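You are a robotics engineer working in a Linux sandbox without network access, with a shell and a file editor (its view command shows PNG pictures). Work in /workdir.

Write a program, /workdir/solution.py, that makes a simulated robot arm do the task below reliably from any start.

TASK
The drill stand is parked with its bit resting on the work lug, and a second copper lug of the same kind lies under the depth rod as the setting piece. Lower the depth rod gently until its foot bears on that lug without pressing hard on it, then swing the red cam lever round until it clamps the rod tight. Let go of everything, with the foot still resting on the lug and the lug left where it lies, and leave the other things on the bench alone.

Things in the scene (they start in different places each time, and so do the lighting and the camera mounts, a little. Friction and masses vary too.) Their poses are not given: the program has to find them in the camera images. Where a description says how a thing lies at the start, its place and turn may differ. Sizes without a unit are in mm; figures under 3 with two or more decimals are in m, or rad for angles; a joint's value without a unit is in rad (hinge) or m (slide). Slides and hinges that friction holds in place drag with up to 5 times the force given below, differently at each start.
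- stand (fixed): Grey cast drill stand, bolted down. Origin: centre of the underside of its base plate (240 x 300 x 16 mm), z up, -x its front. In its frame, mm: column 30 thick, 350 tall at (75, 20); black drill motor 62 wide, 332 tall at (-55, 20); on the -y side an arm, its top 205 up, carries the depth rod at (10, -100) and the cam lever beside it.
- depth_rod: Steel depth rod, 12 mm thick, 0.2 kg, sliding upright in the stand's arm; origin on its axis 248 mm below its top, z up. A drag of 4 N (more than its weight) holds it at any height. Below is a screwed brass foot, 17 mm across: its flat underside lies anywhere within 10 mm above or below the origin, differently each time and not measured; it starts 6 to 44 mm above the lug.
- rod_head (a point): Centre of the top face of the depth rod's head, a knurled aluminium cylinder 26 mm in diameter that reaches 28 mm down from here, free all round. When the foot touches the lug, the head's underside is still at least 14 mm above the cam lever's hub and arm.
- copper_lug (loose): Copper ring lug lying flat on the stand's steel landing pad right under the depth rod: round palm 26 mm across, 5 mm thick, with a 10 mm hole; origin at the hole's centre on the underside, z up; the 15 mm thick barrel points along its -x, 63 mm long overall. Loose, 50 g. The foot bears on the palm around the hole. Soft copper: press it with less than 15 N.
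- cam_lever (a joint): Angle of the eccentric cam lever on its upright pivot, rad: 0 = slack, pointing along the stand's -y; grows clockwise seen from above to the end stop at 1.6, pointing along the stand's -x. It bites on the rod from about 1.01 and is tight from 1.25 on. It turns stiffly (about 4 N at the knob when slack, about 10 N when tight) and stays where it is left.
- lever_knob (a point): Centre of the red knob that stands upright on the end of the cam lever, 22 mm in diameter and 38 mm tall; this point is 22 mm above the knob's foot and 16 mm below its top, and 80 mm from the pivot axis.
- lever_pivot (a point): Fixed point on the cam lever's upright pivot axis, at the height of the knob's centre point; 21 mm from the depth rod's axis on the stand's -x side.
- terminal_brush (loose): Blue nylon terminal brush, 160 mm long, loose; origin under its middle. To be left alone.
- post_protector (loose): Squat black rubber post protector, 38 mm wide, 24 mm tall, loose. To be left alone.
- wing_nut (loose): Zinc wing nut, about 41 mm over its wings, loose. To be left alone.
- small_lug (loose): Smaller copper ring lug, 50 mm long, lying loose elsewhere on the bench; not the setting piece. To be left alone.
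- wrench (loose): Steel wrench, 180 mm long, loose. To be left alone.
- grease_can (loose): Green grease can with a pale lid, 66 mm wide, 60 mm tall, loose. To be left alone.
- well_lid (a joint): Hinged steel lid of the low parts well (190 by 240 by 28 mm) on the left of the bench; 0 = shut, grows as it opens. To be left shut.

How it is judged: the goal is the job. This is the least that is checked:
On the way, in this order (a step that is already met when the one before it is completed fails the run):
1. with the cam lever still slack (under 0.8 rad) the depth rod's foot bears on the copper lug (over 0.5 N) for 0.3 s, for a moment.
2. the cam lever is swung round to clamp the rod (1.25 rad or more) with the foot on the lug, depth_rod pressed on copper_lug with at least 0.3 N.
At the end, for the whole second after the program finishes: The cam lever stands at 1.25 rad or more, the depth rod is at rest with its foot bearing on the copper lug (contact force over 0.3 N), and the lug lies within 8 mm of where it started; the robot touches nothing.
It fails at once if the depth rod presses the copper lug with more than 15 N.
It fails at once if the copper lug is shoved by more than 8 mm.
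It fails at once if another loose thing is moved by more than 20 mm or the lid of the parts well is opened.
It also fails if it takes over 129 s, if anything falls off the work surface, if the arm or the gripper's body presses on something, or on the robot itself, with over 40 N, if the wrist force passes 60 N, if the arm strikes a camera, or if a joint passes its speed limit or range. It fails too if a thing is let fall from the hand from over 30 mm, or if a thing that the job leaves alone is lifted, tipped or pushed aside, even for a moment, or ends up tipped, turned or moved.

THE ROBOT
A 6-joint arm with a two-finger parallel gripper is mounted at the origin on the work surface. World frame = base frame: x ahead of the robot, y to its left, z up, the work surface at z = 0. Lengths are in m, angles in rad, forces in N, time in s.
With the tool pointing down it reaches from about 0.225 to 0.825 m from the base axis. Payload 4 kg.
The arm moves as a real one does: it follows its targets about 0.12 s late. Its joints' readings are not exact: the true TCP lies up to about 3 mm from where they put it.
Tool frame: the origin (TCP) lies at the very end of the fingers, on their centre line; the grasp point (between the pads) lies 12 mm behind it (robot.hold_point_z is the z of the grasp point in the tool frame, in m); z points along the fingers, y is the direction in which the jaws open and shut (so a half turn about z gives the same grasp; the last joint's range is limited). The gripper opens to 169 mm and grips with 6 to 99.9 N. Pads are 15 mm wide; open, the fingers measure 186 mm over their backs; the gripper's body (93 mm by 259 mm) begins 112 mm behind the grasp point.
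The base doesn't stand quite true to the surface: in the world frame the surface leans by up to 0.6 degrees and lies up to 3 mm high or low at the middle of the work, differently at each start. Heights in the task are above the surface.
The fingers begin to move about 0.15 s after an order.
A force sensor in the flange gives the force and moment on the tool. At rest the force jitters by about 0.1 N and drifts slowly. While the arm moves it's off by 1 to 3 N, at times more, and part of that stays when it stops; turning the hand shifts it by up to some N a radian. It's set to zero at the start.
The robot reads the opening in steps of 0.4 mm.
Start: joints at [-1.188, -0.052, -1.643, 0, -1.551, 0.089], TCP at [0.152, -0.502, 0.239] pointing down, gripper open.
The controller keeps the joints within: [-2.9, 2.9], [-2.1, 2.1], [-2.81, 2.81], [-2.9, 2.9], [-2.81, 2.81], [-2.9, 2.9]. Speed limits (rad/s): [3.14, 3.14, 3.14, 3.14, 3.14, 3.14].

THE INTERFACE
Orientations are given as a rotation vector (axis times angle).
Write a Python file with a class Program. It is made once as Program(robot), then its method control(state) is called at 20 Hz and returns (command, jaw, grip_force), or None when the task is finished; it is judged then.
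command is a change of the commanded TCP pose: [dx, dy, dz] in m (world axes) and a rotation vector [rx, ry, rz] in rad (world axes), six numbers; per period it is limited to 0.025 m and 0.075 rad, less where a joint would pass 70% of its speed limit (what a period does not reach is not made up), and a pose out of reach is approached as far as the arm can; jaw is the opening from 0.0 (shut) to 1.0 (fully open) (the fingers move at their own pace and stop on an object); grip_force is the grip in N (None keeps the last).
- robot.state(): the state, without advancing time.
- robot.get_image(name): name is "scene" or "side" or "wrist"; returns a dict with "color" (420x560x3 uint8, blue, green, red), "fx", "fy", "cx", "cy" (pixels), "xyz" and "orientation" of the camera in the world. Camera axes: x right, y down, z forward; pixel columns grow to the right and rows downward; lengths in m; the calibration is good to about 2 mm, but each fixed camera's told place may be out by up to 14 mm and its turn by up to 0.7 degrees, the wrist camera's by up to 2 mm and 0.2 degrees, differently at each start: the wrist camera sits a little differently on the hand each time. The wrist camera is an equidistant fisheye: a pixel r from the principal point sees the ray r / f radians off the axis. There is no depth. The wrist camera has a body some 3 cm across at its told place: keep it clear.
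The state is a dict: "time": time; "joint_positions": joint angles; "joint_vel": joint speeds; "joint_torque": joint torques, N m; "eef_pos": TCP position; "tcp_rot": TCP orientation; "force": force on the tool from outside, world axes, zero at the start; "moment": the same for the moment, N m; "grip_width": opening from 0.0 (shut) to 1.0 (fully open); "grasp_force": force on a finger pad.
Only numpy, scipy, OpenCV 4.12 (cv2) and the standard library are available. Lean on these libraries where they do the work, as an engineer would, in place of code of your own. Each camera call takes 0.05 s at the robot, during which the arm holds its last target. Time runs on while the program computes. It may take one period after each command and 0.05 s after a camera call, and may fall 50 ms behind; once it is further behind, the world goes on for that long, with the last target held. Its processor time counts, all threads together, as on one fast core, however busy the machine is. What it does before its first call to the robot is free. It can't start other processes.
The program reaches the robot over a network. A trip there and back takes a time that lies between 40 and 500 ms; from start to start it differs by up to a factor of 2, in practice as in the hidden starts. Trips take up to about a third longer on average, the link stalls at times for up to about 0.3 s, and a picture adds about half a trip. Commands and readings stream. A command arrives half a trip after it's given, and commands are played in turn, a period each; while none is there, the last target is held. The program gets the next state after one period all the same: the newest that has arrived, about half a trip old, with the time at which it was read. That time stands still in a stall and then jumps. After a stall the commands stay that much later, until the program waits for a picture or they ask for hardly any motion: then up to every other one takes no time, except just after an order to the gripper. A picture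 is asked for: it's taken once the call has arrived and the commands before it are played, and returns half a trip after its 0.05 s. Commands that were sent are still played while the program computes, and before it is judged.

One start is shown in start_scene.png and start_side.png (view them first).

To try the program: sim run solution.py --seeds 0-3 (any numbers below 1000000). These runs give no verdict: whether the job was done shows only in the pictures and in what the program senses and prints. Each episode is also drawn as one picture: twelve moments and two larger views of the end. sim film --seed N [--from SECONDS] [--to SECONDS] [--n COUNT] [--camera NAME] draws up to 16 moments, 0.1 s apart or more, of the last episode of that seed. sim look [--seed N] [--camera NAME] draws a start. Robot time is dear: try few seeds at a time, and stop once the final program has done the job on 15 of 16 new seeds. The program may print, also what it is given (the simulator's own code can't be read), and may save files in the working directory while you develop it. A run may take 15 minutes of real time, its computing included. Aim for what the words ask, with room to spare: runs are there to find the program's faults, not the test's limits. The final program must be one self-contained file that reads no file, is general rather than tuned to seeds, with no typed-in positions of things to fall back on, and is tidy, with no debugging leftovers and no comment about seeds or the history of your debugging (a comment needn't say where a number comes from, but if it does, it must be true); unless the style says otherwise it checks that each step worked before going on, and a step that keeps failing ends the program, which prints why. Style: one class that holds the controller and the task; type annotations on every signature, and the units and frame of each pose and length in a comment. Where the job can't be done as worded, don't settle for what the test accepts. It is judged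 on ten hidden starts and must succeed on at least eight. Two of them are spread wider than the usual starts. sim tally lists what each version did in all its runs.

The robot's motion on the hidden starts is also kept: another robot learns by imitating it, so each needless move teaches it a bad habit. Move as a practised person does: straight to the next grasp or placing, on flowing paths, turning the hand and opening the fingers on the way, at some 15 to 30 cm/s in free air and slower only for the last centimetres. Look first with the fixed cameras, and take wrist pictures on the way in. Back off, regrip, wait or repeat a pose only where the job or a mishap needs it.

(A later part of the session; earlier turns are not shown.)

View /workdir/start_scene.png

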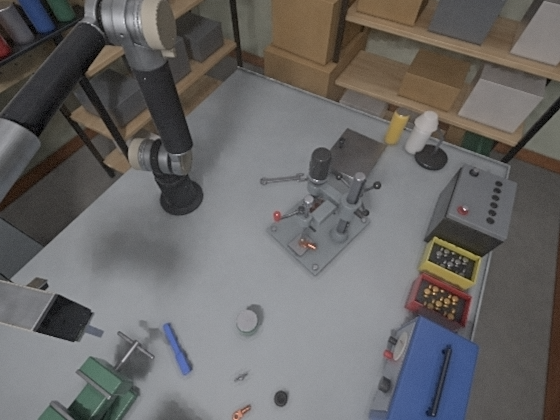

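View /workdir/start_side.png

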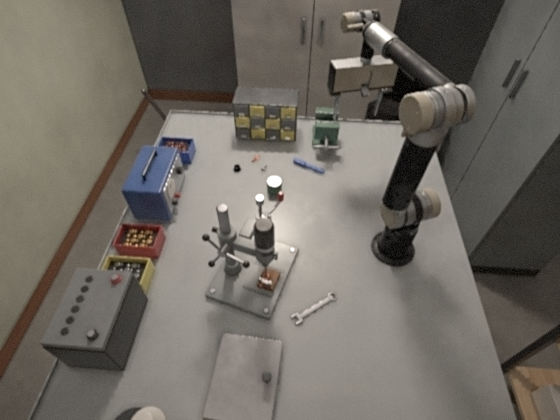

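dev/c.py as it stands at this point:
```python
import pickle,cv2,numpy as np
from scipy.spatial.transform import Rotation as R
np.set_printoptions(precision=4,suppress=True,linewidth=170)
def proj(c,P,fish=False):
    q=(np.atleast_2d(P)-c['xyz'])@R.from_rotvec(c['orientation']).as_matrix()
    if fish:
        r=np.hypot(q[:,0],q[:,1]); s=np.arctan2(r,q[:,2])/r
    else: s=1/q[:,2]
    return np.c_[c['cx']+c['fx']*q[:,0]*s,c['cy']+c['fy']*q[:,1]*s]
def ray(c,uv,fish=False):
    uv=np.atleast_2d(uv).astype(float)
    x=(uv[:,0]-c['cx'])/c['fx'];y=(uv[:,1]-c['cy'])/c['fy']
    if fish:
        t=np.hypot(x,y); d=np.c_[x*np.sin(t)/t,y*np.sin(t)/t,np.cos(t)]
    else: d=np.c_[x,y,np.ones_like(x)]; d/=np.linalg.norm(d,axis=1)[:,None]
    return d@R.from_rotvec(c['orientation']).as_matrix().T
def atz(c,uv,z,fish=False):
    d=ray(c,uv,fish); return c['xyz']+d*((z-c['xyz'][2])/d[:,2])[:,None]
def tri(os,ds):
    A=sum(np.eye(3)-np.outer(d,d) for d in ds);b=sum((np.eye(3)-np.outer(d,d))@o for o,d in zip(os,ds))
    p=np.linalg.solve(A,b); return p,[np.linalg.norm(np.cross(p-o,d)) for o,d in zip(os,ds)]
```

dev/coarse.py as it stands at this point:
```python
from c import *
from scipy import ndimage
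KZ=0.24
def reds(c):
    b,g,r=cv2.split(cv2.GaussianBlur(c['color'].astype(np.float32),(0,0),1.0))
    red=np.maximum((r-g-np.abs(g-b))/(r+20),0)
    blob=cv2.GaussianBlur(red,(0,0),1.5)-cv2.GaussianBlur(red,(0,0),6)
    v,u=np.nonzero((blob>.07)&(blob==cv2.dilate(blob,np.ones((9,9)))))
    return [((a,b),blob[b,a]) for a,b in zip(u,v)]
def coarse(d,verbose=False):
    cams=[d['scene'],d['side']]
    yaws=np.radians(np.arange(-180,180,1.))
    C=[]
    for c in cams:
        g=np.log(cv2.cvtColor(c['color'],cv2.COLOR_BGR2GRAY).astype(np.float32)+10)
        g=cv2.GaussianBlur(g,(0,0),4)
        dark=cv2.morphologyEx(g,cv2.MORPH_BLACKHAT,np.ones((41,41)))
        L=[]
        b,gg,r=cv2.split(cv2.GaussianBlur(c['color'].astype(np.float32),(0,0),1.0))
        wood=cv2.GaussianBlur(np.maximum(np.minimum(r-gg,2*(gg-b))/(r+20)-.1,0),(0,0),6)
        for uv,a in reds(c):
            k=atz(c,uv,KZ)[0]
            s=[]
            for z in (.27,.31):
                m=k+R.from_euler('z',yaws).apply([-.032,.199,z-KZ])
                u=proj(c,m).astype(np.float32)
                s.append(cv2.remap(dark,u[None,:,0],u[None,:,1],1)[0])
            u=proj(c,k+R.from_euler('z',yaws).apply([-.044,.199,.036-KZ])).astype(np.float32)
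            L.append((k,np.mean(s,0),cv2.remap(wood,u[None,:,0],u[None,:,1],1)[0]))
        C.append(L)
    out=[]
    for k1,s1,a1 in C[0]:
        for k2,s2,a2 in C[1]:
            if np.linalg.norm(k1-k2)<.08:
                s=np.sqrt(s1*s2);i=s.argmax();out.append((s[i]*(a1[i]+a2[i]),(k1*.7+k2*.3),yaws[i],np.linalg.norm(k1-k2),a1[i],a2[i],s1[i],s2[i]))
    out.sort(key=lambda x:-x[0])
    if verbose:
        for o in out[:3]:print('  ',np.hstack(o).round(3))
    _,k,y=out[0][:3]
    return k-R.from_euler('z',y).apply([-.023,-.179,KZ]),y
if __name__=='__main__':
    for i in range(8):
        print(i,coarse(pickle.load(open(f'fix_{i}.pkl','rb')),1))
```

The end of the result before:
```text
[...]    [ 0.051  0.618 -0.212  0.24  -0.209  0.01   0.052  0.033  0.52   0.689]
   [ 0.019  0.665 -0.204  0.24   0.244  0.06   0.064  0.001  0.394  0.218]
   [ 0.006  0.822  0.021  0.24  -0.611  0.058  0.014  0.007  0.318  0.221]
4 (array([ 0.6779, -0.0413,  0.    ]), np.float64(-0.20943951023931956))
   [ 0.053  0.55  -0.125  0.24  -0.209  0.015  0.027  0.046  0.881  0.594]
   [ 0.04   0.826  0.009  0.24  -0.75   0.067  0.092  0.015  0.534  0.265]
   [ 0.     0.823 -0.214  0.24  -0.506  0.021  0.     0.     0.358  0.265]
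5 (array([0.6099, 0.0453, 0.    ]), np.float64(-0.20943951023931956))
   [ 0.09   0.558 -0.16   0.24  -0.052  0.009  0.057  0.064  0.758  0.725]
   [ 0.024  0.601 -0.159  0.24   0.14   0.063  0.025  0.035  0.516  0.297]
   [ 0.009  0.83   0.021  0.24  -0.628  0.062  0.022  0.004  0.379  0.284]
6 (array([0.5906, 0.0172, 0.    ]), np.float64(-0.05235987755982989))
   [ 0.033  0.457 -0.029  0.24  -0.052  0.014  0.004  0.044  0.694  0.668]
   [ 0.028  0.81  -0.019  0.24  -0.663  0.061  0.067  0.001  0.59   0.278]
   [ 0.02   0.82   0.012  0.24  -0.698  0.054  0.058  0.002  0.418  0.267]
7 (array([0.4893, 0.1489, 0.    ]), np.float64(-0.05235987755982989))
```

```bash
cd /workdir/dev; python3 - <<'E'
s=open('coarse.py').read()
s=s.replace("s[i]*(a1[i]+a2[i])","s[i]*(a2[i]+.005)*np.exp(-.5*(np.linalg.norm(k1-k2)/.04)**2)*100").replace("np.mean(s,0),cv2","a*np.mean(s,0),cv2")
open('coarse.py','w').write(s)
E
python3 coarse.py
cat c.py > head.py; sed '1d;/__main__/,$d' coarse.py >> head.py; cat base.py >> head.py; sed -n '/^class Program/,$p' p2.py > t; cat head.py t > p2.py; cd ..; sim run dev/p2.py --seeds 2-9 | grep -v drawn
```

```text
   [ 0.879  0.472 -0.073  0.24  -0.017  0.008  0.013  0.054  0.143  0.161]
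   [0.04  0.881 0.269 0.24  0.454 0.021 0.    0.    0.092 0.09 ]
   [ 0.027  0.819 -0.206  0.24  -0.506  0.019  0.     0.     0.078  0.042]
0 (array([0.4985, 0.1056, 0.    ]), np.float64(-0.017453292519943295))
   [ 1.026  0.619 -0.152  0.24   0.105  0.012  0.079  0.045  0.262  0.179]
   [ 0.065  0.659 -0.148  0.24   0.279  0.067  0.047  0.04   0.045  0.076]
   [0.051 0.882 0.255 0.24  0.419 0.007 0.    0.    0.129 0.082]
1 (array([0.6237, 0.0286, 0.    ]), np.float64(0.10471975511965978))
   [ 1.323  0.448 -0.154  0.24  -0.716  0.026  0.05   0.084  0.285  0.118]
   [0.341 0.888 0.27  0.24  3.124 0.033 0.046 0.078 0.104 0.032]
   [0.028 0.879 0.27  0.24  0.14  0.018 0.    0.    0.053 0.074]
2 (array([ 0.5829, -0.034 ,  0.    ]), np.float64(-0.7155849933176751))
   [ 1.032  0.465 -0.088  0.24   0.157  0.004  0.04   0.047  0.28   0.141]
   [0.038 0.881 0.259 0.24  0.471 0.024 0.    0.    0.064 0.131]
   [ 0.035  0.814 -0.011  0.24  -0.663  0.058  0.102  0.009  0.129  0.037]
3 (array([0.4598, 0.0926, 0.    ]), np.float64(0.15707963267948966))
   [ 0.524  0.618 -0.212  0.24  -0.209  0.01   0.052  0.033  0.143  0.142]
   [0.023 0.869 0.266 0.24  0.332 0.035 0.    0.    0.103 0.044]
   [ 0.018  0.822  0.021  0.24  -0.611  0.058  0.014  0.007  0.079  0.023]
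4 (array([ 0.6779, -0.0413,  0.    ]), np.float64(-0.20943951023931956))
   [ 0.934  0.55  -0.125  0.24  -0.209  0.015  0.027  0.046  0.266  0.144]
   [ 0.041  0.826  0.009  0.24  -0.75   0.067  0.092  0.015  0.145  0.047]
   [0.041 0.881 0.255 0.24  0.454 0.014 0.    0.    0.086 0.087]
5 (array([0.6099, 0.0453, 0.    ]), np.float64(-0.20943951023931956))
   [ 1.196  0.558 -0.16   0.24  -0.052  0.009  0.057  0.064  0.197  0.161]
   [ 0.064  0.601 -0.159  0.24   0.14   0.063  0.025  0.035  0.044  0.066]
   [ 0.025  0.879  0.267  0.24  -0.873  0.037  0.     0.     0.082  0.071]
6 (array([0.5906, 0.0172, 0.    ]), np.float64(-0.05235987755982989))
   [ 0.753  0.457 -0.029  0.24  -0.052  0.014  0.004  0.044  0.193  0.141]
   [0.042 0.88  0.263 0.24  0.419 0.028 0.    0.    0.092 0.126]
   [0.041 0.866 0.264 0.24  0.14  0.038 0.    0.    0.124 0.132]
7 (array([0.4893, 0.1489, 0.    ]), np.float64(-0.05235987755982989))
seed 2: ran (6.18 s)
  peaks (forces smoothed over 0.04 s; joint_speed as a share of its limit): {'wrist_N': 1.42, 'joint_speed': 0.19}
  printed:
    78165 [ 0.5829 -0.034   0.    ] -0.7155849933176751 [array([-2.088 , -1.0707,  0.1374]), array([-2.0471, -1.0379,  0.2069])] [-0.1692 -0.1974 -1.5497 -0.0026 -1.7869 -0.6235]
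seed 3: ran (8.21 s)
  peaks (forces smoothed over 0.04 s; joint_speed as a share of its limit): {'wrist_N': 1.56, 'joint_speed': 0.17}
  printed:
    16308 [0.4598 0.0926 0.    ] 0.15707963267948966 [array([-2.3021, -0.2877,  1.503 ]), array([-2.2585, -0.1203,  1.5062])] [-0.0623 -0.2352 -1.5784  0.0004 -1.7949 -1.3875]
seed 4: ran (7.46 s)
  peaks (forces smoothed over 0.04 s; joint_speed as a share of its limit): {'wrist_N': 3.18, 'joint_speed': 0.18}
  printed:
    38999 [ 0.6779 -0.0413  0.    ] -0.20943951023931956 [array([-1.875 , -0.0771,  0.2327]), array([-2.2828, -1.4177,  0.196 ])] [-0.2291  0.2206 -1.1278 -0.003  -1.7907 -1.1916]
seed 5: ran (6.46 s)
  peaks (forces smoothed over 0.04 s; joint_speed as a share of its limit): {'wrist_N': 2.18, 'joint_speed': 0.18}
  printed:
    31263 [0.6099 0.0453 0.    ] -0.20943951023931956 [array([-1.9633, -1.381 ,  1.4478]), array([-2.1969, -1.1558,  1.5192])] [-0.1061 -0.0023 -1.3666  0.0016 -1.7728 -1.0655]
seed 6: ran (6.76 s)
  peaks (forces smoothed over 0.04 s; joint_speed as a share of its limit): {'wrist_N': 1.29, 'joint_speed': 0.18}
  printed:
    34250 [0.5906 0.0172 0.    ] -0.05235987755982989 [array([-1.3929, -1.3128,  2.5573]), array([-1.3423, -1.1974,  2.6377])] [-0.1777  0.0334 -1.3282  0.0034 -1.7763 -1.2958]
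seed 7: ran (6.62 s)
  peaks (forces smoothed over 0.04 s; joint_speed as a share of its limit): {'wrist_N': 3.31, 'joint_speed': 0.21}
  printed:
    4144 [0.4893 0.1489 0.    ] -0.05235987755982989 [array([-1.7031, -1.8428,  1.2474]), array([-1.6474, -1.6981,  1.3175])] [ 0.0846 -0.2597 -1.5988  0.0006 -1.7986 -1.0312]
seed 8: ran (7.1 s)
  peaks (forces smoothed over 0.04 s; joint_speed as a share of its limit): {'wrist_N': 4.32, 'joint_speed': 0.17}
  printed:
    40291 [0.5421 0.0282 0.    ] -0.13962634015954636 [array([-1.3647, -0.9477,  2.5925]), array([-2.0588, -0.7371,  2.6261])] [-0.1643 -0.1245 -1.4807  0.0018 -1.7813 -1.195 ]
seed 9: ran (6.54 s)
  peaks (forces smoothed over 0.04 s; joint_speed as a share of its limit): {'wrist_N': 0.66, 'joint_speed': 0.18}
  printed:
    19666 [0.5568 0.0887 0.    ] -0.13962634015954636 [array([-1.975 , -0.1407,  0.1032]), array([-2.3632, -0.1282,  0.1692])] [-0.0312 -0.1193 -1.4811 -0.0032 -1.778  -1.0631]
8 run
```

```bash
cd /workdir/dev; python3 -c "
from c import *
import glob
J=[]
for f in sorted(glob.glob('w_*.pkl')):
    d=pickle.load(open(f,'rb'));P=d['pics'];print(f,(P[0]['xyz']-P[1]['xyz'])*1e3)
    J.append(cv2.resize(P[0]['color'][80:310,190:420],None,fx=2.8,fy=2.8,interpolation=cv2.INTER_CUBIC))
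J.append(cv2.resize(P[0]['color'],(644,644)))
cv2.imwrite('m0.png',np.vstack([np.hstack(J[i:i+3]) for i in (0,3,6)]))
"
```

View /workdir/dev/m0.png

```text
w_16308.pkl [-0.0984 -0.3835 -0.1938]
w_19666.pkl [ 0.3839 -0.1902 -0.0526]
w_31263.pkl [-0.4502 -0.7276 -0.3618]
w_34250.pkl [-0.5178 -0.4108 -0.2896]
w_38999.pkl [ 0.1705  1.1668 -0.2517]
w_40291.pkl [ 0.1674 -0.8959 -0.2588]
w_4144.pkl [-0.2529 -0.9122 -0.3511]
w_78165.pkl [-0.2507 -0.1771 -0.2597]
```

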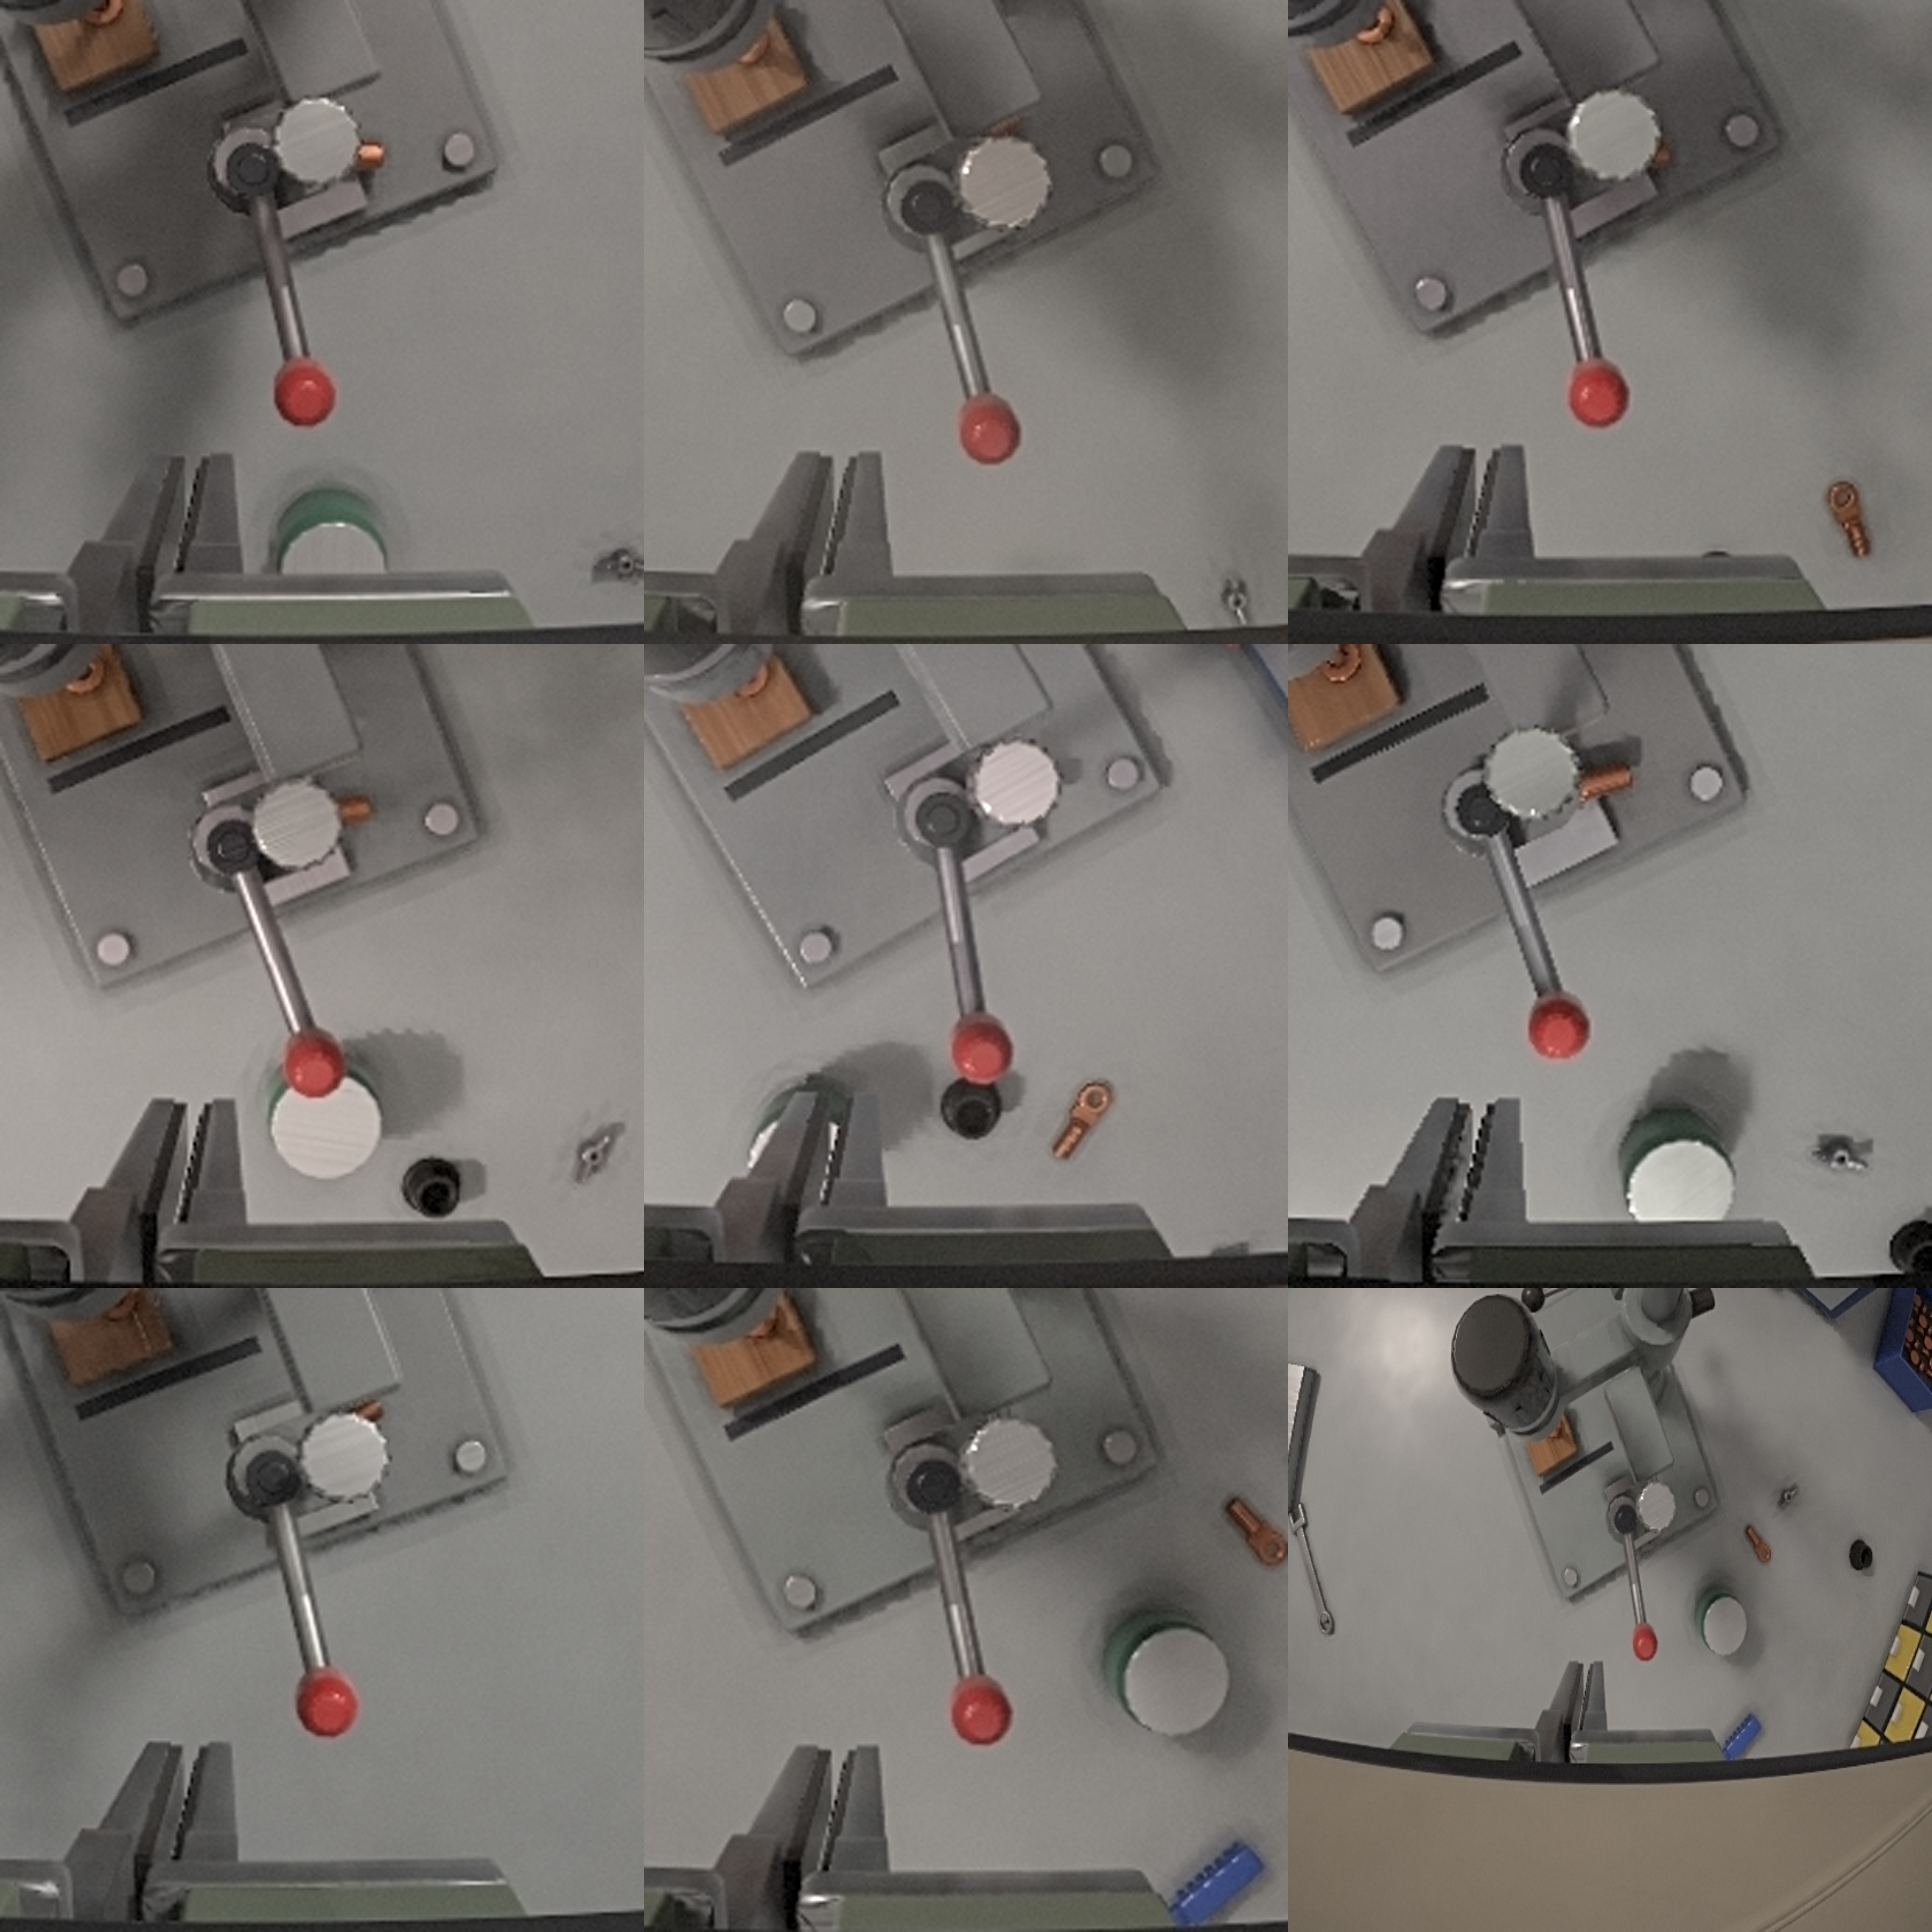

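```bash
cd /workdir; cat > solution.py <<'E'
"""Set a drill stand's depth rod down on the setting lug and clamp it with the cam lever.

The fixed cameras find the stand roughly and a wrist picture on the way in pins it down.
The fingertips push the rod down by its head until the push rises above the rod's drag;
then the hand takes the red knob and swings the lever round.

Units: m, rad, N, s; image positions in pixels. Frames: "world" is the robot's base frame,
"stand" has its origin under the centre of the stand's base plate, z up, -x its front.
The hand always points down; its "heading" is the angle of the tool's x axis about world z.
"""
from __future__ import annotations

from collections.abc import Generator, Iterator
from itertools import product
from typing import Any

import cv2
import numpy as np
from numpy.typing import ArrayLike
from scipy.interpolate import BPoly, CubicHermiteSpline
from scipy.ndimage import map_coordinates
from scipy.optimize import least_squares
from scipy.spatial.transform import Rotation

Picture = dict[str, Any]  # from robot.get_image, with the flag "fisheye" added
Steps = Iterator[None]  # a part of the task; yields once per control period


class Program:
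    """Controller and task."""

    PERIOD = 0.05  # s
    MAX_OPENING = 0.169  # m
    UP = np.array([0.0, 0.0, 1.0])  # unit vector, world or stand

    # The stand's parts: m, stand frame.
    ROD = np.array([0.010, -0.100, 0.0])  # on the depth rod's axis
    PIVOT = np.array([-0.011, -0.100, 0.0])  # on the lever's axis
    MOTOR = np.array([[-0.055, 0.020, 0.270], [-0.055, 0.020, 0.310]])  # in its black body
    BLOCK = np.array([-0.067, 0.020, 0.036])  # top of the wooden block under the drill
    BOLTS = np.array([[-0.100, -0.130, 0.022], [0.100, -0.130, 0.022]])  # tops of the heads
    SLOT = np.array([[-0.096, -0.030, 0.016], [-0.005, -0.030, 0.016]])  # on its centre line
    SLOT_WIDTH = 0.008
    BOLT_RADIUS = 0.0085
    HEAD_RADIUS = 0.013
    HUB_RADIUS = 0.009
    HUB_HEIGHT = 0.222
    KNOB_HEIGHT = 0.240
    KNOB_WIDTH = 0.022
    LEVER_LENGTH = 0.080
    HEAD_START = (0.265, 0.340)  # heights searched for the top of the rod's head
    HEAD_SEATED = (0.267, 0.287)  # its possible heights with the foot on the lug

    # Lever angles, rad.
    LEVER_SLACK = 0.15  # assumed until the wrist camera has measured it
    LEVER_GOAL = 1.50  # tight from 1.25 on, end stop at 1.6
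    LEVER_ENOUGH = 1.42

    # Motion.
    VIEWPOINT = np.array([-0.090, -0.200, 0.355])  # TCP for the wrist picture: m, stand frame
    GRASP_HEIGHT = 0.234  # TCP when holding the knob: m, stand frame
    PUSH_OPENING = 0.003  # m; the pads stay apart, so they feel only the rod
    KNOB_OPENING = 0.046  # m
    GRIP_FORCE = 40.0  # N
    SPEED = 0.32  # peak in free air, m/s
    ACCELERATION = 0.7  # m/s^2
    TURN_RATE = 1.35  # peak, rad/s
    PUSH_SPEED = 0.03  # m/s, while the foot is sure to be clear of the lug
    OVERRUN = 0.0010  # m commanded between the foot's touchdown and the reaction to it

    def __init__(self, robot: Any) -> None:
        self.robot = robot
        self.state: dict[str, Any] = {}
        self.target = np.zeros(3)  # commanded TCP position: m, world
        self.heading = 0.0  # commanded heading: rad, world
        self.opening = self.MAX_OPENING  # commanded, m
        self.sent_position = np.zeros(3)  # sum of the commands sent: m, world
        self.sent_rotation = Rotation.identity()  # the same for the orientation, world
        self.delay = 0.0  # s from giving a command to seeing its effect
        # The stand's origin x, y, z (m, world), its yaw, and its lean about x and y (rad, world).
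        self.stand = np.zeros(6)
        self.lever = self.LEVER_SLACK  # rad
        self.head_height = 0.0  # top of the rod's head at the start: m, stand frame
        self.steps = self.run()

    # ------------------------------------------------------------------ controller

    def control(self, state: dict[str, Any]) -> tuple[np.ndarray, float, float] | None:
        """Advance the task by one period and send the resulting change of pose."""
        self.state = state
        try:
            next(self.steps)
        except StopIteration:
            return None
        rotation = Rotation.from_euler("xz", [np.pi, self.heading])
        command = np.r_[self.target - self.sent_position,
                        (rotation * self.sent_rotation.inv()).as_rotvec()]
        self.sent_position, self.sent_rotation = self.target.copy(), rotation
        return command, self.opening / self.MAX_OPENING, self.GRIP_FORCE

    def synchronise(self) -> None:
        """Take the pose of the arm, at rest in free air, as the commanded one."""
        self.target = np.array(self.state["eef_pos"])
        self.sent_position = self.target.copy()
        self.sent_rotation = Rotation.from_rotvec(self.state["tcp_rot"])
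        x_axis = self.sent_rotation.apply([1.0, 0.0, 0.0])
        self.heading = float(np.arctan2(x_axis[1], x_axis[0]))

    def ease(self, duration: float, end_rate: float = 0.0) -> np.ndarray:
        """Progress (0 to 1) in each period of a move from rest; end_rate in 1/s."""
        count = int(np.ceil(duration / self.PERIOD))
        curve = CubicHermiteSpline([0, 1], [0, 1], [0, end_rate * count * self.PERIOD])
        return curve(np.arange(1, count + 1) / count)

    def travel(self, points: list[np.ndarray], heading: float, end_speed: float = 0.0) -> Steps:
        """Follow the Bezier curve with these control points (m, world), turning on the way."""
        path = BPoly(np.array([self.target, *points])[:, None], [0, 1])(np.linspace(0, 1, 200))
        covered = np.r_[0, np.cumsum(np.linalg.norm(np.diff(path, axis=0), axis=1))]  # m
        length, first_heading = covered[-1], self.heading
        duration = max(1.5 * length / self.SPEED,
                       1.5 * abs(heading - first_heading) / self.TURN_RATE,
                       np.sqrt(6 * length / self.ACCELERATION))
        for moved, turned in zip(self.ease(duration, end_speed / length), self.ease(duration)):
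            self.target = np.array([np.interp(moved * length, covered, axis) for axis in path.T])
            self.heading = first_heading + turned * (heading - first_heading)
            yield

    def hold(self, duration: float) -> Steps:
        """Keep the target until the readings have advanced by duration (s)."""
        end = self.state["time"] + duration
        while self.state["time"] < end:
            yield

    # ------------------------------------------------------------------ task

    def run(self) -> Steps:
        """The whole job. A step that fails raises RuntimeError, which ends it."""
        try:
            self.find_stand()
            yield from self.approach()
            yield from self.lower_rod()
            yield from self.take_knob()
            yield from self.swing_lever()
            yield from self.let_go()
            print(f"Done: foot on the lug, lever at {self.lever:.2f} rad.")
        except RuntimeError as error:
            print(f"Stopped: {error}.")
            if self.push() > 0:
                self.opening = max(self.opening, self.width() + 0.01)
                yield from self.hold(0.3)
            yield from self.travel([self.target + 0.05 * self.UP], self.heading)

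    def find_stand(self) -> None:
        """Locate the stand with the fixed cameras, and time the network link meanwhile."""
        self.synchronise()
        for _ in range(3):
            start = self.state["time"]
            scene, side = self.look("scene"), self.look("side")
            round_trip = ((self.state["time"] - start) / 2 - 0.05) / 1.5  # s
            self.delay = float(np.clip(round_trip + 0.15, 0.33, 0.85))
            if self.locate_roughly(scene, side):
                return
        raise RuntimeError("the fixed cameras do not show the drill stand")

    def approach(self) -> Steps:
        """Go to just above the rod's head, measuring the stand with the wrist camera on the way."""
        self.opening = self.PUSH_OPENING
        for sidestep in (0.0, 0.02, -0.02):  # m along the stand's x, for another view if one fails
            viewpoint = self.to_world(self.stand, self.VIEWPOINT + [sidestep, 0, 0])
            yield from self.travel([viewpoint], self.knob_heading(self.lever))
            yield from self.hold(0.1)
            picture = self.look("wrist")
            self.synchronise()
            if self.locate_exactly(picture):
                break
        else:
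            raise RuntimeError("the wrist camera does not show the rod and the lever")
        above = [self.on_rod(self.head_height + gap) for gap in (0.045, 0.030, 0.008)]
        yield from self.travel(above, self.knob_heading(self.lever), self.PUSH_SPEED)

    def lower_rod(self) -> Steps:
        """Push the rod down with the fingertips until its foot bears on the lug.

        The drag is measured while the rod slides; any push beyond it goes into the lug. Wherever
        the foot may land, the hand creeps, so that the late reaction adds only a few N.
        """
        creep_speed = self.OVERRUN / self.delay  # m/s
        # TCP heights: m, stand frame.
        height = self.to_stand(self.target)[2]
        creep_height = min(self.HEAD_SEATED[1] + 0.004, self.head_height)
        sliding: list[tuple[float, float]] = []  # height and push (N), noted as the rod moves
        read_at = self.state["time"]
        while True:
            if self.state["time"] > read_at:  # no advance while the link stalls
                speed = min(creep_speed + 3.0 * max(height - creep_height, 0), self.PUSH_SPEED)
                height -= speed * self.PERIOD
                self.target = self.on_rod(height)
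            read_at = self.state["time"]
            yield
            reached, push = self.to_stand(self.state["eef_pos"])[2], self.push()
            if push > 0.1 and (not sliding or reached < sliding[-1][0] - 0.00015):
                sliding.append((reached, push))
            if sliding and sliding[0][0] - reached > 0.0025:
                drag = float(np.median([force for _, force in sliding[-11:]]))
                if push > drag + 1.0 and (yield from self.foot_bears(drag)):
                    break
            if push > 35 or self.state["force"][2] > push + 12:
                raise RuntimeError("the rod jams or the hand is obstructed")
            if reached < self.HEAD_SEATED[0] - 0.010:
                raise RuntimeError("the rod met no lug" if sliding else "the fingers missed the rod")
        if reached > self.HEAD_SEATED[1] + 0.010:
            raise RuntimeError("the rod stopped short of the lug")

    def foot_bears(self, drag: float) -> Generator[None, None, bool]:
        """Dwell; tell whether the rod stands still under a push greater than its drag (N)."""
        level = self.state["eef_pos"][2]  # m, world
        for _ in self.hold(self.delay):
            if self.push() > drag + 8.0:
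                self.target = self.target + 0.0001 * self.UP
            yield
        return self.push() > drag + 1.0 and level - self.state["eef_pos"][2] < 0.5 * self.OVERRUN

    def take_knob(self) -> Steps:
        """Hop from the rod's head to the knob, opening on the way, and grip it."""
        head = np.array(self.state["eef_pos"])  # m, world
        grasp = self.on_knob(self.lever)  # m, world
        over_head, over_knob = head + 0.022 * self.UP, grasp + 0.060 * self.UP
        for _ in self.travel([over_head, over_head, over_knob, over_knob, grasp], self.heading):
            if self.target[2] > head[2]:
                self.opening = self.KNOB_OPENING
            yield
        self.opening = 0.0
        for _ in self.hold(self.delay + 1.5):
            yield
            if self.holds_knob():
                return
        raise RuntimeError("the fingers did not close on the knob")

    def swing_lever(self) -> Steps:
        """Carry the knob round the pivot; make up for it if the arm yields to a stiff lever."""
        commanded = self.lever  # rad
        for _ in range(3):
            start, swing = commanded, self.LEVER_GOAL - self.lever
            for progress in self.ease(0.3 + 1.5 * swing / self.TURN_RATE):
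                if np.linalg.norm(self.state["force"]) > 48:
                    break
                commanded = start + progress * swing
                self.target, self.heading = self.on_knob(commanded), self.knob_heading(commanded)
                yield
            for _ in self.hold(self.delay + 0.2):
                if not self.holds_knob():
                    raise RuntimeError("the knob slipped out of the fingers")
                arm = self.to_stand(self.state["eef_pos"]) - self.PIVOT  # m, stand frame
                self.lever = float(np.arctan2(-arm[0], -arm[1]))
                if self.lever >= self.LEVER_ENOUGH:
                    return
                yield
        raise RuntimeError(f"the lever goes no further than {self.lever:.2f} rad")

    def let_go(self) -> Steps:
        """Release the knob and lift the hand clear."""
        self.opening = self.KNOB_OPENING
        yield from self.hold(0.2)
        yield from self.travel([self.target + 0.06 * self.UP], self.heading)
        for _ in self.hold(self.delay + 1.0):
            if self.push() < 0.1 and self.width() > self.KNOB_WIDTH + 0.01:
                return
            yield
        raise RuntimeError("the fingers did not come free of the knob")

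    def push(self) -> float:
        """Force on both fingers together, N."""
        return 2 * self.state["grasp_force"]

    def width(self) -> float:
        """Measured opening, m."""
        return self.state["grip_width"] * self.MAX_OPENING

    def holds_knob(self) -> bool:
        """Whether the fingers squeeze something as wide as the knob."""
        return (self.state["grasp_force"] > 0.5 * self.GRIP_FORCE
                and abs(self.width() - self.KNOB_WIDTH) < 0.004)

    # ------------------------------------------------------------------ geometry

    @staticmethod
    def to_world(stand: np.ndarray, points: ArrayLike) -> np.ndarray:
        """Points (m) from the stand frame to the world, for a pose laid out as self.stand."""
        return stand[:3] + Rotation.from_euler("zxy", stand[3:6]).apply(points)

    def to_stand(self, point: np.ndarray) -> np.ndarray:
        """A point (m) from the world to the stand frame."""
        return Rotation.from_euler("zxy", self.stand[3:]).inv().apply(point - self.stand[:3])

    def knob(self, lever: float, height: float = KNOB_HEIGHT) -> np.ndarray:
        """Point on the knob's axis (m, stand frame) at a lever angle (rad)."""
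        return self.PIVOT + [-self.LEVER_LENGTH * np.sin(lever),
                             -self.LEVER_LENGTH * np.cos(lever), height]

    def on_rod(self, height: float) -> np.ndarray:
        """Point on the rod's axis (m, world) at a height (m, stand frame)."""
        return self.to_world(self.stand, self.ROD + height * self.UP)

    def on_knob(self, lever: float) -> np.ndarray:
        """TCP position (m, world) that holds the knob at a lever angle (rad)."""
        return self.to_world(self.stand, self.knob(lever, self.GRASP_HEIGHT))

    def knob_heading(self, lever: float) -> float:
        """Heading (rad, world) with the jaws across the lever and room for joint 6 to follow it."""
        return self.stand[3] + np.pi / 2 - lever

    def stand_from_knob(self, knob: np.ndarray, yaw: float, lever: float) -> np.ndarray:
        """Upright stand pose that puts the knob's centre at a point (m, world); angles in rad."""
        return np.r_[knob - Rotation.from_euler("z", yaw).apply(self.knob(lever)), yaw, 0, 0]

    # ------------------------------------------------------------------ cameras

    def look(self, camera: str) -> Picture:
        """Take a picture and refresh the readings."""
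        picture = dict(self.robot.get_image(camera), fisheye=camera == "wrist")
        self.state = self.robot.state()
        return picture

    @staticmethod
    def project(picture: Picture, points: np.ndarray) -> np.ndarray:
        """Pixels (..., 2) at which points (..., 3; m, world) appear."""
        local = (points - picture["xyz"]) @ Rotation.from_rotvec(picture["orientation"]).as_matrix()
        plane = local[..., :2] / local[..., 2:]
        if picture["fisheye"]:
            radius = np.linalg.norm(plane, axis=-1, keepdims=True) + 1e-12
            plane = plane * np.arctan(radius) / radius
        return plane * [picture["fx"], picture["fy"]] + [picture["cx"], picture["cy"]]

    @staticmethod
    def unproject(picture: Picture, pixel: np.ndarray, z: float) -> np.ndarray:
        """Point (m, world) that a pixel sees at the level z (m, world)."""
        plane = (pixel - [picture["cx"], picture["cy"]]) / [picture["fx"], picture["fy"]]
        if picture["fisheye"]:
            angle = np.linalg.norm(plane) + 1e-12
            plane = plane * np.tan(angle) / angle
        ray = Rotation.from_rotvec(picture["orientation"]).apply([*plane, 1.0])
        return picture["xyz"] + ray * (z - picture["xyz"][2]) / ray[2]

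    @staticmethod
    def sample(image: np.ndarray, pixels: np.ndarray) -> np.ndarray:
        """Values of a one-channel image at pixels (..., 2)."""
        return map_coordinates(image, [pixels[..., 1], pixels[..., 0]], order=1, mode="nearest")

    @staticmethod
    def blur(image: np.ndarray, sigma: float) -> np.ndarray:
        """Gaussian blur; sigma in pixels."""
        return cv2.GaussianBlur(image, (0, 0), sigma)

    def channels(self, picture: Picture) -> tuple[np.ndarray, np.ndarray, np.ndarray]:
        """Images of log brightness, redness and orangeness."""
        blue, green, red = cv2.split(self.blur(picture["color"].astype(np.float32), 0.9))
        redness = (red - green - np.abs(green - blue)) / (red + 20)
        orangeness = np.minimum(red - green, 2 * (green - blue)) / (red + 20) - 0.1
        return np.log((blue + green + red) / 3 + 10), redness.clip(0), orangeness.clip(0)

    # ------------------------------------------------------------------ fixed cameras

    def knob_candidates(self, picture: Picture, yaws: np.ndarray) -> list[tuple[np.ndarray, ...]]:
        """Take each small red spot for the knob.

        Gives its place (m, world) and, for each yaw of the stand (rad), the evidence for the
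        black motor and for the wooden block being where they would then belong.
        """
        brightness, redness, orangeness = self.channels(picture)
        spots = self.blur(redness, 1.5) - self.blur(redness, 6)
        dark = cv2.morphologyEx(self.blur(brightness, 4), cv2.MORPH_BLACKHAT, np.ones((41, 41)))
        wood = self.blur(orangeness, 6)
        turns = Rotation.from_euler("z", yaws[:, None])
        from_knob = np.array([turns.apply(part - self.knob(self.LEVER_SLACK))
                              for part in (*self.MOTOR, self.BLOCK)])  # m, world axes
        candidates = []
        for row, col in np.argwhere((spots > 0.07) & (spots == cv2.dilate(spots, np.ones((9, 9))))):
            knob = self.unproject(picture, np.array([col, row]), self.KNOB_HEIGHT)
            pixels = self.project(picture, knob + from_knob)
            motor = spots[row, col] * self.sample(dark, pixels[:-1]).mean(axis=0)
            candidates.append((knob, motor, self.sample(wood, pixels[-1])))
        return candidates

    def locate_roughly(self, scene: Picture, side: Picture) -> bool:
        """Set the stand's pose to the one both fixed cameras support best; tell if there is one."""
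        yaws = np.radians(np.arange(-110.0, 75.0))  # world; those that joint 6 can serve
        best = 0.0
        for (knob, motor, _), (side_knob, side_motor, side_block) in product(
                self.knob_candidates(scene, yaws), self.knob_candidates(side, yaws)):
            agreement = np.exp(-0.5 * (np.linalg.norm(knob - side_knob) / 0.04) ** 2)
            motors = np.sqrt(motor * side_motor)
            turn = int(np.argmax(motors))
            score = agreement * motors[turn] * (side_block[turn] + 0.005)
            if score > best and np.hypot(*knob[:2]) < 0.825:
                best = score
                self.stand = self.stand_from_knob(0.7 * knob + 0.3 * side_knob, yaws[turn],
                                                  self.LEVER_SLACK)
        return best > 0.0007

    # ------------------------------------------------------------------ wrist camera

    def outline(self, head_height: float) -> tuple[np.ndarray, np.ndarray]:
        """Edge points of the hub, bolts, slot and rod head, and the direction to the brighter side.

        Both have the shape (4 parts, 24 points, 3); points and head_height in m, stand frame.
        """
        angles = np.linspace(0, 2 * np.pi, 24, endpoint=False)
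        ring = np.c_[np.cos(angles), np.sin(angles), np.zeros(24)]
        bolt_rings = np.tile(ring[::2], (2, 1))
        slot_sides = np.tile([[0.0, 1.0, 0.0], [0.0, -1.0, 0.0]], (12, 1))
        points = [self.PIVOT + self.HUB_HEIGHT * self.UP + self.HUB_RADIUS * ring,
                  np.repeat(self.BOLTS, 12, axis=0) + self.BOLT_RADIUS * bolt_rings,
                  np.linspace(*self.SLOT, 24) + self.SLOT_WIDTH / 2 * slot_sides,
                  self.ROD + head_height * self.UP + self.HEAD_RADIUS * ring]
        return np.array(points), np.array([ring, -bolt_rings, slot_sides, -ring])

    def project_outline(self, picture: Picture, stands: np.ndarray,
                        head_height: float) -> tuple[np.ndarray, np.ndarray]:
        """The outline as pixels and unit normals (n, 4, 24, 2), for n poses of the stand."""
        points, normals = self.outline(head_height)
        turns = Rotation.from_euler("zxy", stands[:, 3:6]).inv().as_matrix()[:, None]
        pixels, beside = (self.project(picture, local @ turns + stands[:, None, None, :3])
                          for local in (points, points + 0.001 * normals))
        return pixels, (beside - pixels) / np.linalg.norm(beside - pixels, axis=-1, keepdims=True)

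    def contrast(self, brightness: np.ndarray, pixels: np.ndarray,
                 normals: np.ndarray) -> np.ndarray:
        """Rise in brightness across edges, from one normal before to one beyond each pixel."""
        return self.sample(brightness, pixels + normals) - self.sample(brightness, pixels - normals)

    def find_knob(self, picture: Picture, redness: np.ndarray) -> np.ndarray | None:
        """Centre pixel of the knob-sized red patch near where the knob is expected, if any."""
        knob = self.to_world(self.stand, self.knob(self.lever))  # m, world
        size = picture["fx"] * self.KNOB_WIDTH / np.linalg.norm(knob - picture["xyz"])  # pixels
        mask = cv2.morphologyEx((redness > 0.25).astype(np.uint8), cv2.MORPH_OPEN,
                                cv2.getStructuringElement(cv2.MORPH_ELLIPSE, (5, 5)))
        expected = self.project(picture, knob)
        best, best_distance = None, 3 * size
        for contour in cv2.findContours(mask, cv2.RETR_EXTERNAL, cv2.CHAIN_APPROX_NONE)[0]:
            moments = cv2.moments(cv2.convexHull(contour))
            if 0.45 < moments["m00"] / size ** 2 < 1.5:
                centre = np.array([moments["m10"], moments["m01"]]) / moments["m00"]
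                if (distance := np.linalg.norm(centre - expected)) < best_distance:
                    best, best_distance = centre, distance
        return best

    def search_model(self, picture: Picture, brightness: np.ndarray,
                     knob_pixel: np.ndarray) -> np.ndarray:
        """Grid search about the knob for the model: stand pose, lever angle and head height."""
        def support(stands: np.ndarray, head_height: float) -> np.ndarray:
            pixels, normals = self.project_outline(picture, stands, head_height)
            return self.contrast(brightness, pixels, 2 * normals).clip(-0.3, 0.3).mean(axis=-1)

        knob = self.unproject(picture, knob_pixel, self.KNOB_HEIGHT)  # m, world
        yaws, levers = (grid.ravel() for grid in np.meshgrid(
            self.stand[3] + np.arange(-0.3, 0.3, 0.02), np.arange(-0.1, 0.7, 0.02)))
        origins = knob - Rotation.from_euler("z", yaws[:, None]).apply([*map(self.knob, levers)])
        stands = np.c_[origins, yaws, np.zeros((len(yaws), 2))]
        best = np.argmax(support(stands, self.HEAD_START[0])[:, :-1].sum(axis=1))
        heights = np.arange(*self.HEAD_START, 0.003)
        fits = [support(stands[[best]], height)[0, -1] for height in heights]
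        return np.r_[stands[best], levers[best], heights[np.argmax(fits)]]

    def refine_model(self, picture: Picture, brightness: np.ndarray, knob_pixel: np.ndarray,
                     model: np.ndarray, reach: float) -> tuple[np.ndarray, np.ndarray]:
        """Fit the model to edges within reach (pixels); also gives the matched share of each part."""
        pixels, normals = self.project_outline(picture, model[None], model[7])
        shifts = np.arange(-reach, reach + 0.01, 0.1)
        rises = self.contrast(brightness, pixels + shifts[:, None, None, None] * normals, normals)
        crest = (rises - 0.7 * rises.max(axis=0)).clip(1e-9)
        edges = pixels + (np.tensordot(shifts, crest, 1) / crest.sum(axis=0))[..., None] * normals
        weights = (rises.max(axis=0) / 0.12).clip(0, 1)

        def misfit(trial: np.ndarray) -> np.ndarray:
            outline = self.project_outline(picture, trial[None], trial[7])[0]
            return ((outline - edges) * normals).sum(axis=-1)[0]

        def residuals(trial: np.ndarray) -> np.ndarray:
            knob = self.project(picture, self.to_world(trial, self.knob(trial[6])))
            # The last two terms keep the stand near the nominal surface and nearly upright.
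            return np.r_[(weights * misfit(trial)).ravel(), np.tile(knob - knob_pixel, 6),
                         trial[2] / 0.010, trial[4:6] / 0.015]

        model = least_squares(residuals, model, loss="soft_l1", f_scale=0.5, x_scale="jac",
                              max_nfev=8).x
        return model, ((np.abs(misfit(model)) < 1) & (weights > 0.4)).mean(axis=1)

    def locate_exactly(self, picture: Picture) -> bool:
        """Set stand pose, lever angle and head height from a wrist picture; tell if they fit it."""
        brightness, redness, _ = self.channels(picture)
        knob_pixel = self.find_knob(picture, redness)
        if knob_pixel is None:
            return False
        model = self.search_model(picture, brightness, knob_pixel)
        for reach in (3.5, 2.0):
            model, matched = self.refine_model(picture, brightness, knob_pixel, model, reach)
        if matched.min() < 0.3 or matched.mean() < 0.6 or abs(model[2]) > 0.012:
            return False
        self.stand, self.lever, self.head_height = model[:6], model[6], model[7]
        return True
E
cat > dev/off.py <<'E'
import sys,glob,time;sys.path.insert(0,'/workdir')
from c import *
from solution import Program
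J=[]
class P(Program):
    def refine_model(s,*a):
        r=super().refine_model(*a);s.m=r;return r
for f in sys.argv[1:]:
    d=pickle.load(open(f,'rb'))
    for k,pic in enumerate(d['pics'][:2 if f.startswith('w_') else 1]):
        p=P(None);t=time.time()
        a=p.locate_roughly(*[dict(d['fix'][n],fisheye=False) for n in('scene','side')]);t1=time.time();s0=p.stand.copy()
        pic=dict(pic,fisheye=True);b=p.locate_exactly(pic)
        print(f,a,b,(p.m[0]*1e3).round(1),p.m[1].round(2),(p.on_rod(.28)*1e3).round(1),round(t1-t,3),round(time.time()-t1,3))
        if k==0:
            px=p.project_outline(pic,p.m[0][None],p.m[0][7])[0].reshape(-1,2);px=np.r_[px,[p.project(pic,p.to_world(p.stand,p.knob(p.lever)))]]
            o=((px.min(0)+px.max(0))/2-90).astype(int).clip(0)
            im=cv2.resize(pic['color'][o[1]:o[1]+180,o[0]:o[0]+180],None,fx=2.7,fy=2.7,interpolation=cv2.INTER_CUBIC)
            for u in (px-o+.5)*2.7-.5: cv2.circle(im,tuple((u*16).astype(int).tolist()),16,(0,255,0),-1,cv2.LINE_AA,4)
            cv2.putText(im,f,(5,15),0,.5,(0,255,255));J.append(im)
while len(J)%4:J.append(J[0]*0)
cv2.imwrite('m1.png',np.vstack([np.hstack(J[i:i+4]) for i in range(0,len(J),4)]))
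E
cd dev; python3 off.py w_*.pkl
```

View /workdir/dev/m1.png

```text
w_16308.pkl True True [462.2  95.4   1.8 140.1   1.3  -3.8 164.3 275.6] [0.5  1.   1.   0.92] [485.   -2.6 281.7] 0.026 0.072
w_16308.pkl True True [462.2  95.5   1.9 140.9   2.   -4.9 165.4 275.4] [0.67 1.   1.   1.  ] [484.7  -2.6 281.9] 0.027 0.07
w_19666.pkl True True [551.7  74.3   2.5 -75.9   0.5   8.6 205.7 297.5] [0.83 1.   0.96 1.  ] [556.5 -26.3 282.4] 0.029 0.068
w_19666.pkl True True [551.9  74.3   2.1 -76.5   0.4   8.5 206.1 297. ] [0.75 1.   1.   1.  ] [556.6 -26.3 282. ] 0.025 0.062
w_31263.pkl True True [ 603.    48.5    1.9 -125.6    9.4    2.5  266.5  296.9] [0.75 0.96 1.   1.  ] [601.1 -54.6 280.9] 0.049 0.066
w_31263.pkl True True [ 603.    48.6    2.2 -124.9    9.4    2.7  268.3  295.1] [0.75 0.96 1.   1.  ] [601.2 -54.5 281.3] 0.026 0.068
w_34250.pkl True True [579.5  10.7   6.7 -74.8   2.2  10.4  22.8 280. ] [0.88 1.   1.   1.  ] [584.9 -90.4 286.4] 0.025 0.075
w_34250.pkl True True [579.3  10.8   6.  -74.8   2.5  10.6  21.2 281.3] [0.79 1.   1.   0.96] [584.8 -90.4 285.7] 0.028 0.065
w_38999.pkl True True [676.  -48.8   7.6 -87.2  -0.8  13.4 379.7 273. ] [0.5  0.88 1.   0.92] [ 681.1 -149.1  287.6] 0.025 0.07
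w_38999.pkl True True [675.9 -48.8   6.9 -87.2  -1.6  12.6 375.  276.1] [0.62 0.88 1.   0.71] [ 680.7 -148.8  287. ] 0.028 0.069
w_40291.pkl True True [ 521.4   41.2    4.2 -101.4   -2.8    2.7   98.1  293.1] [0.71 1.   1.   0.88] [522.  -58.5 284.5] 0.025 0.065
w_40291.pkl True True [ 521.3   41.1    3.9 -101.6   -2.7    2.9   97.8  292.6] [0.75 1.   1.   0.83] [522.  -58.7 284.1] 0.024 0.066
w_4144.pkl True True [ 499.2  139.3    6.4 -105.5    6.4    0.1  129.9  273.4] [0.62 0.92 1.   0.96] [498.6  37.  285.8] 0.025 0.072
w_4144.pkl True True [ 499.3  139.2    6.4 -107.3    5.9   -0.8  125.   275.9] [0.75 0.88 1.   0.88] [498.3  37.  285.8] 0.025 0.07
w_78165.pkl True True [ 578.2  -46.9    1.6 -685.6    9.8   -1.1  231.2  292.8] [0.92 0.96 1.   0.88] [ 522.3 -133.4  280.7] 0.026 0.068
w_78165.pkl True True [ 578.2  -46.9    1.4 -685.     9.9   -1.5  231.1  292.6] [0.92 1.   1.   0.92] [ 522.3 -133.4  280.4] 0.028 0.068
```

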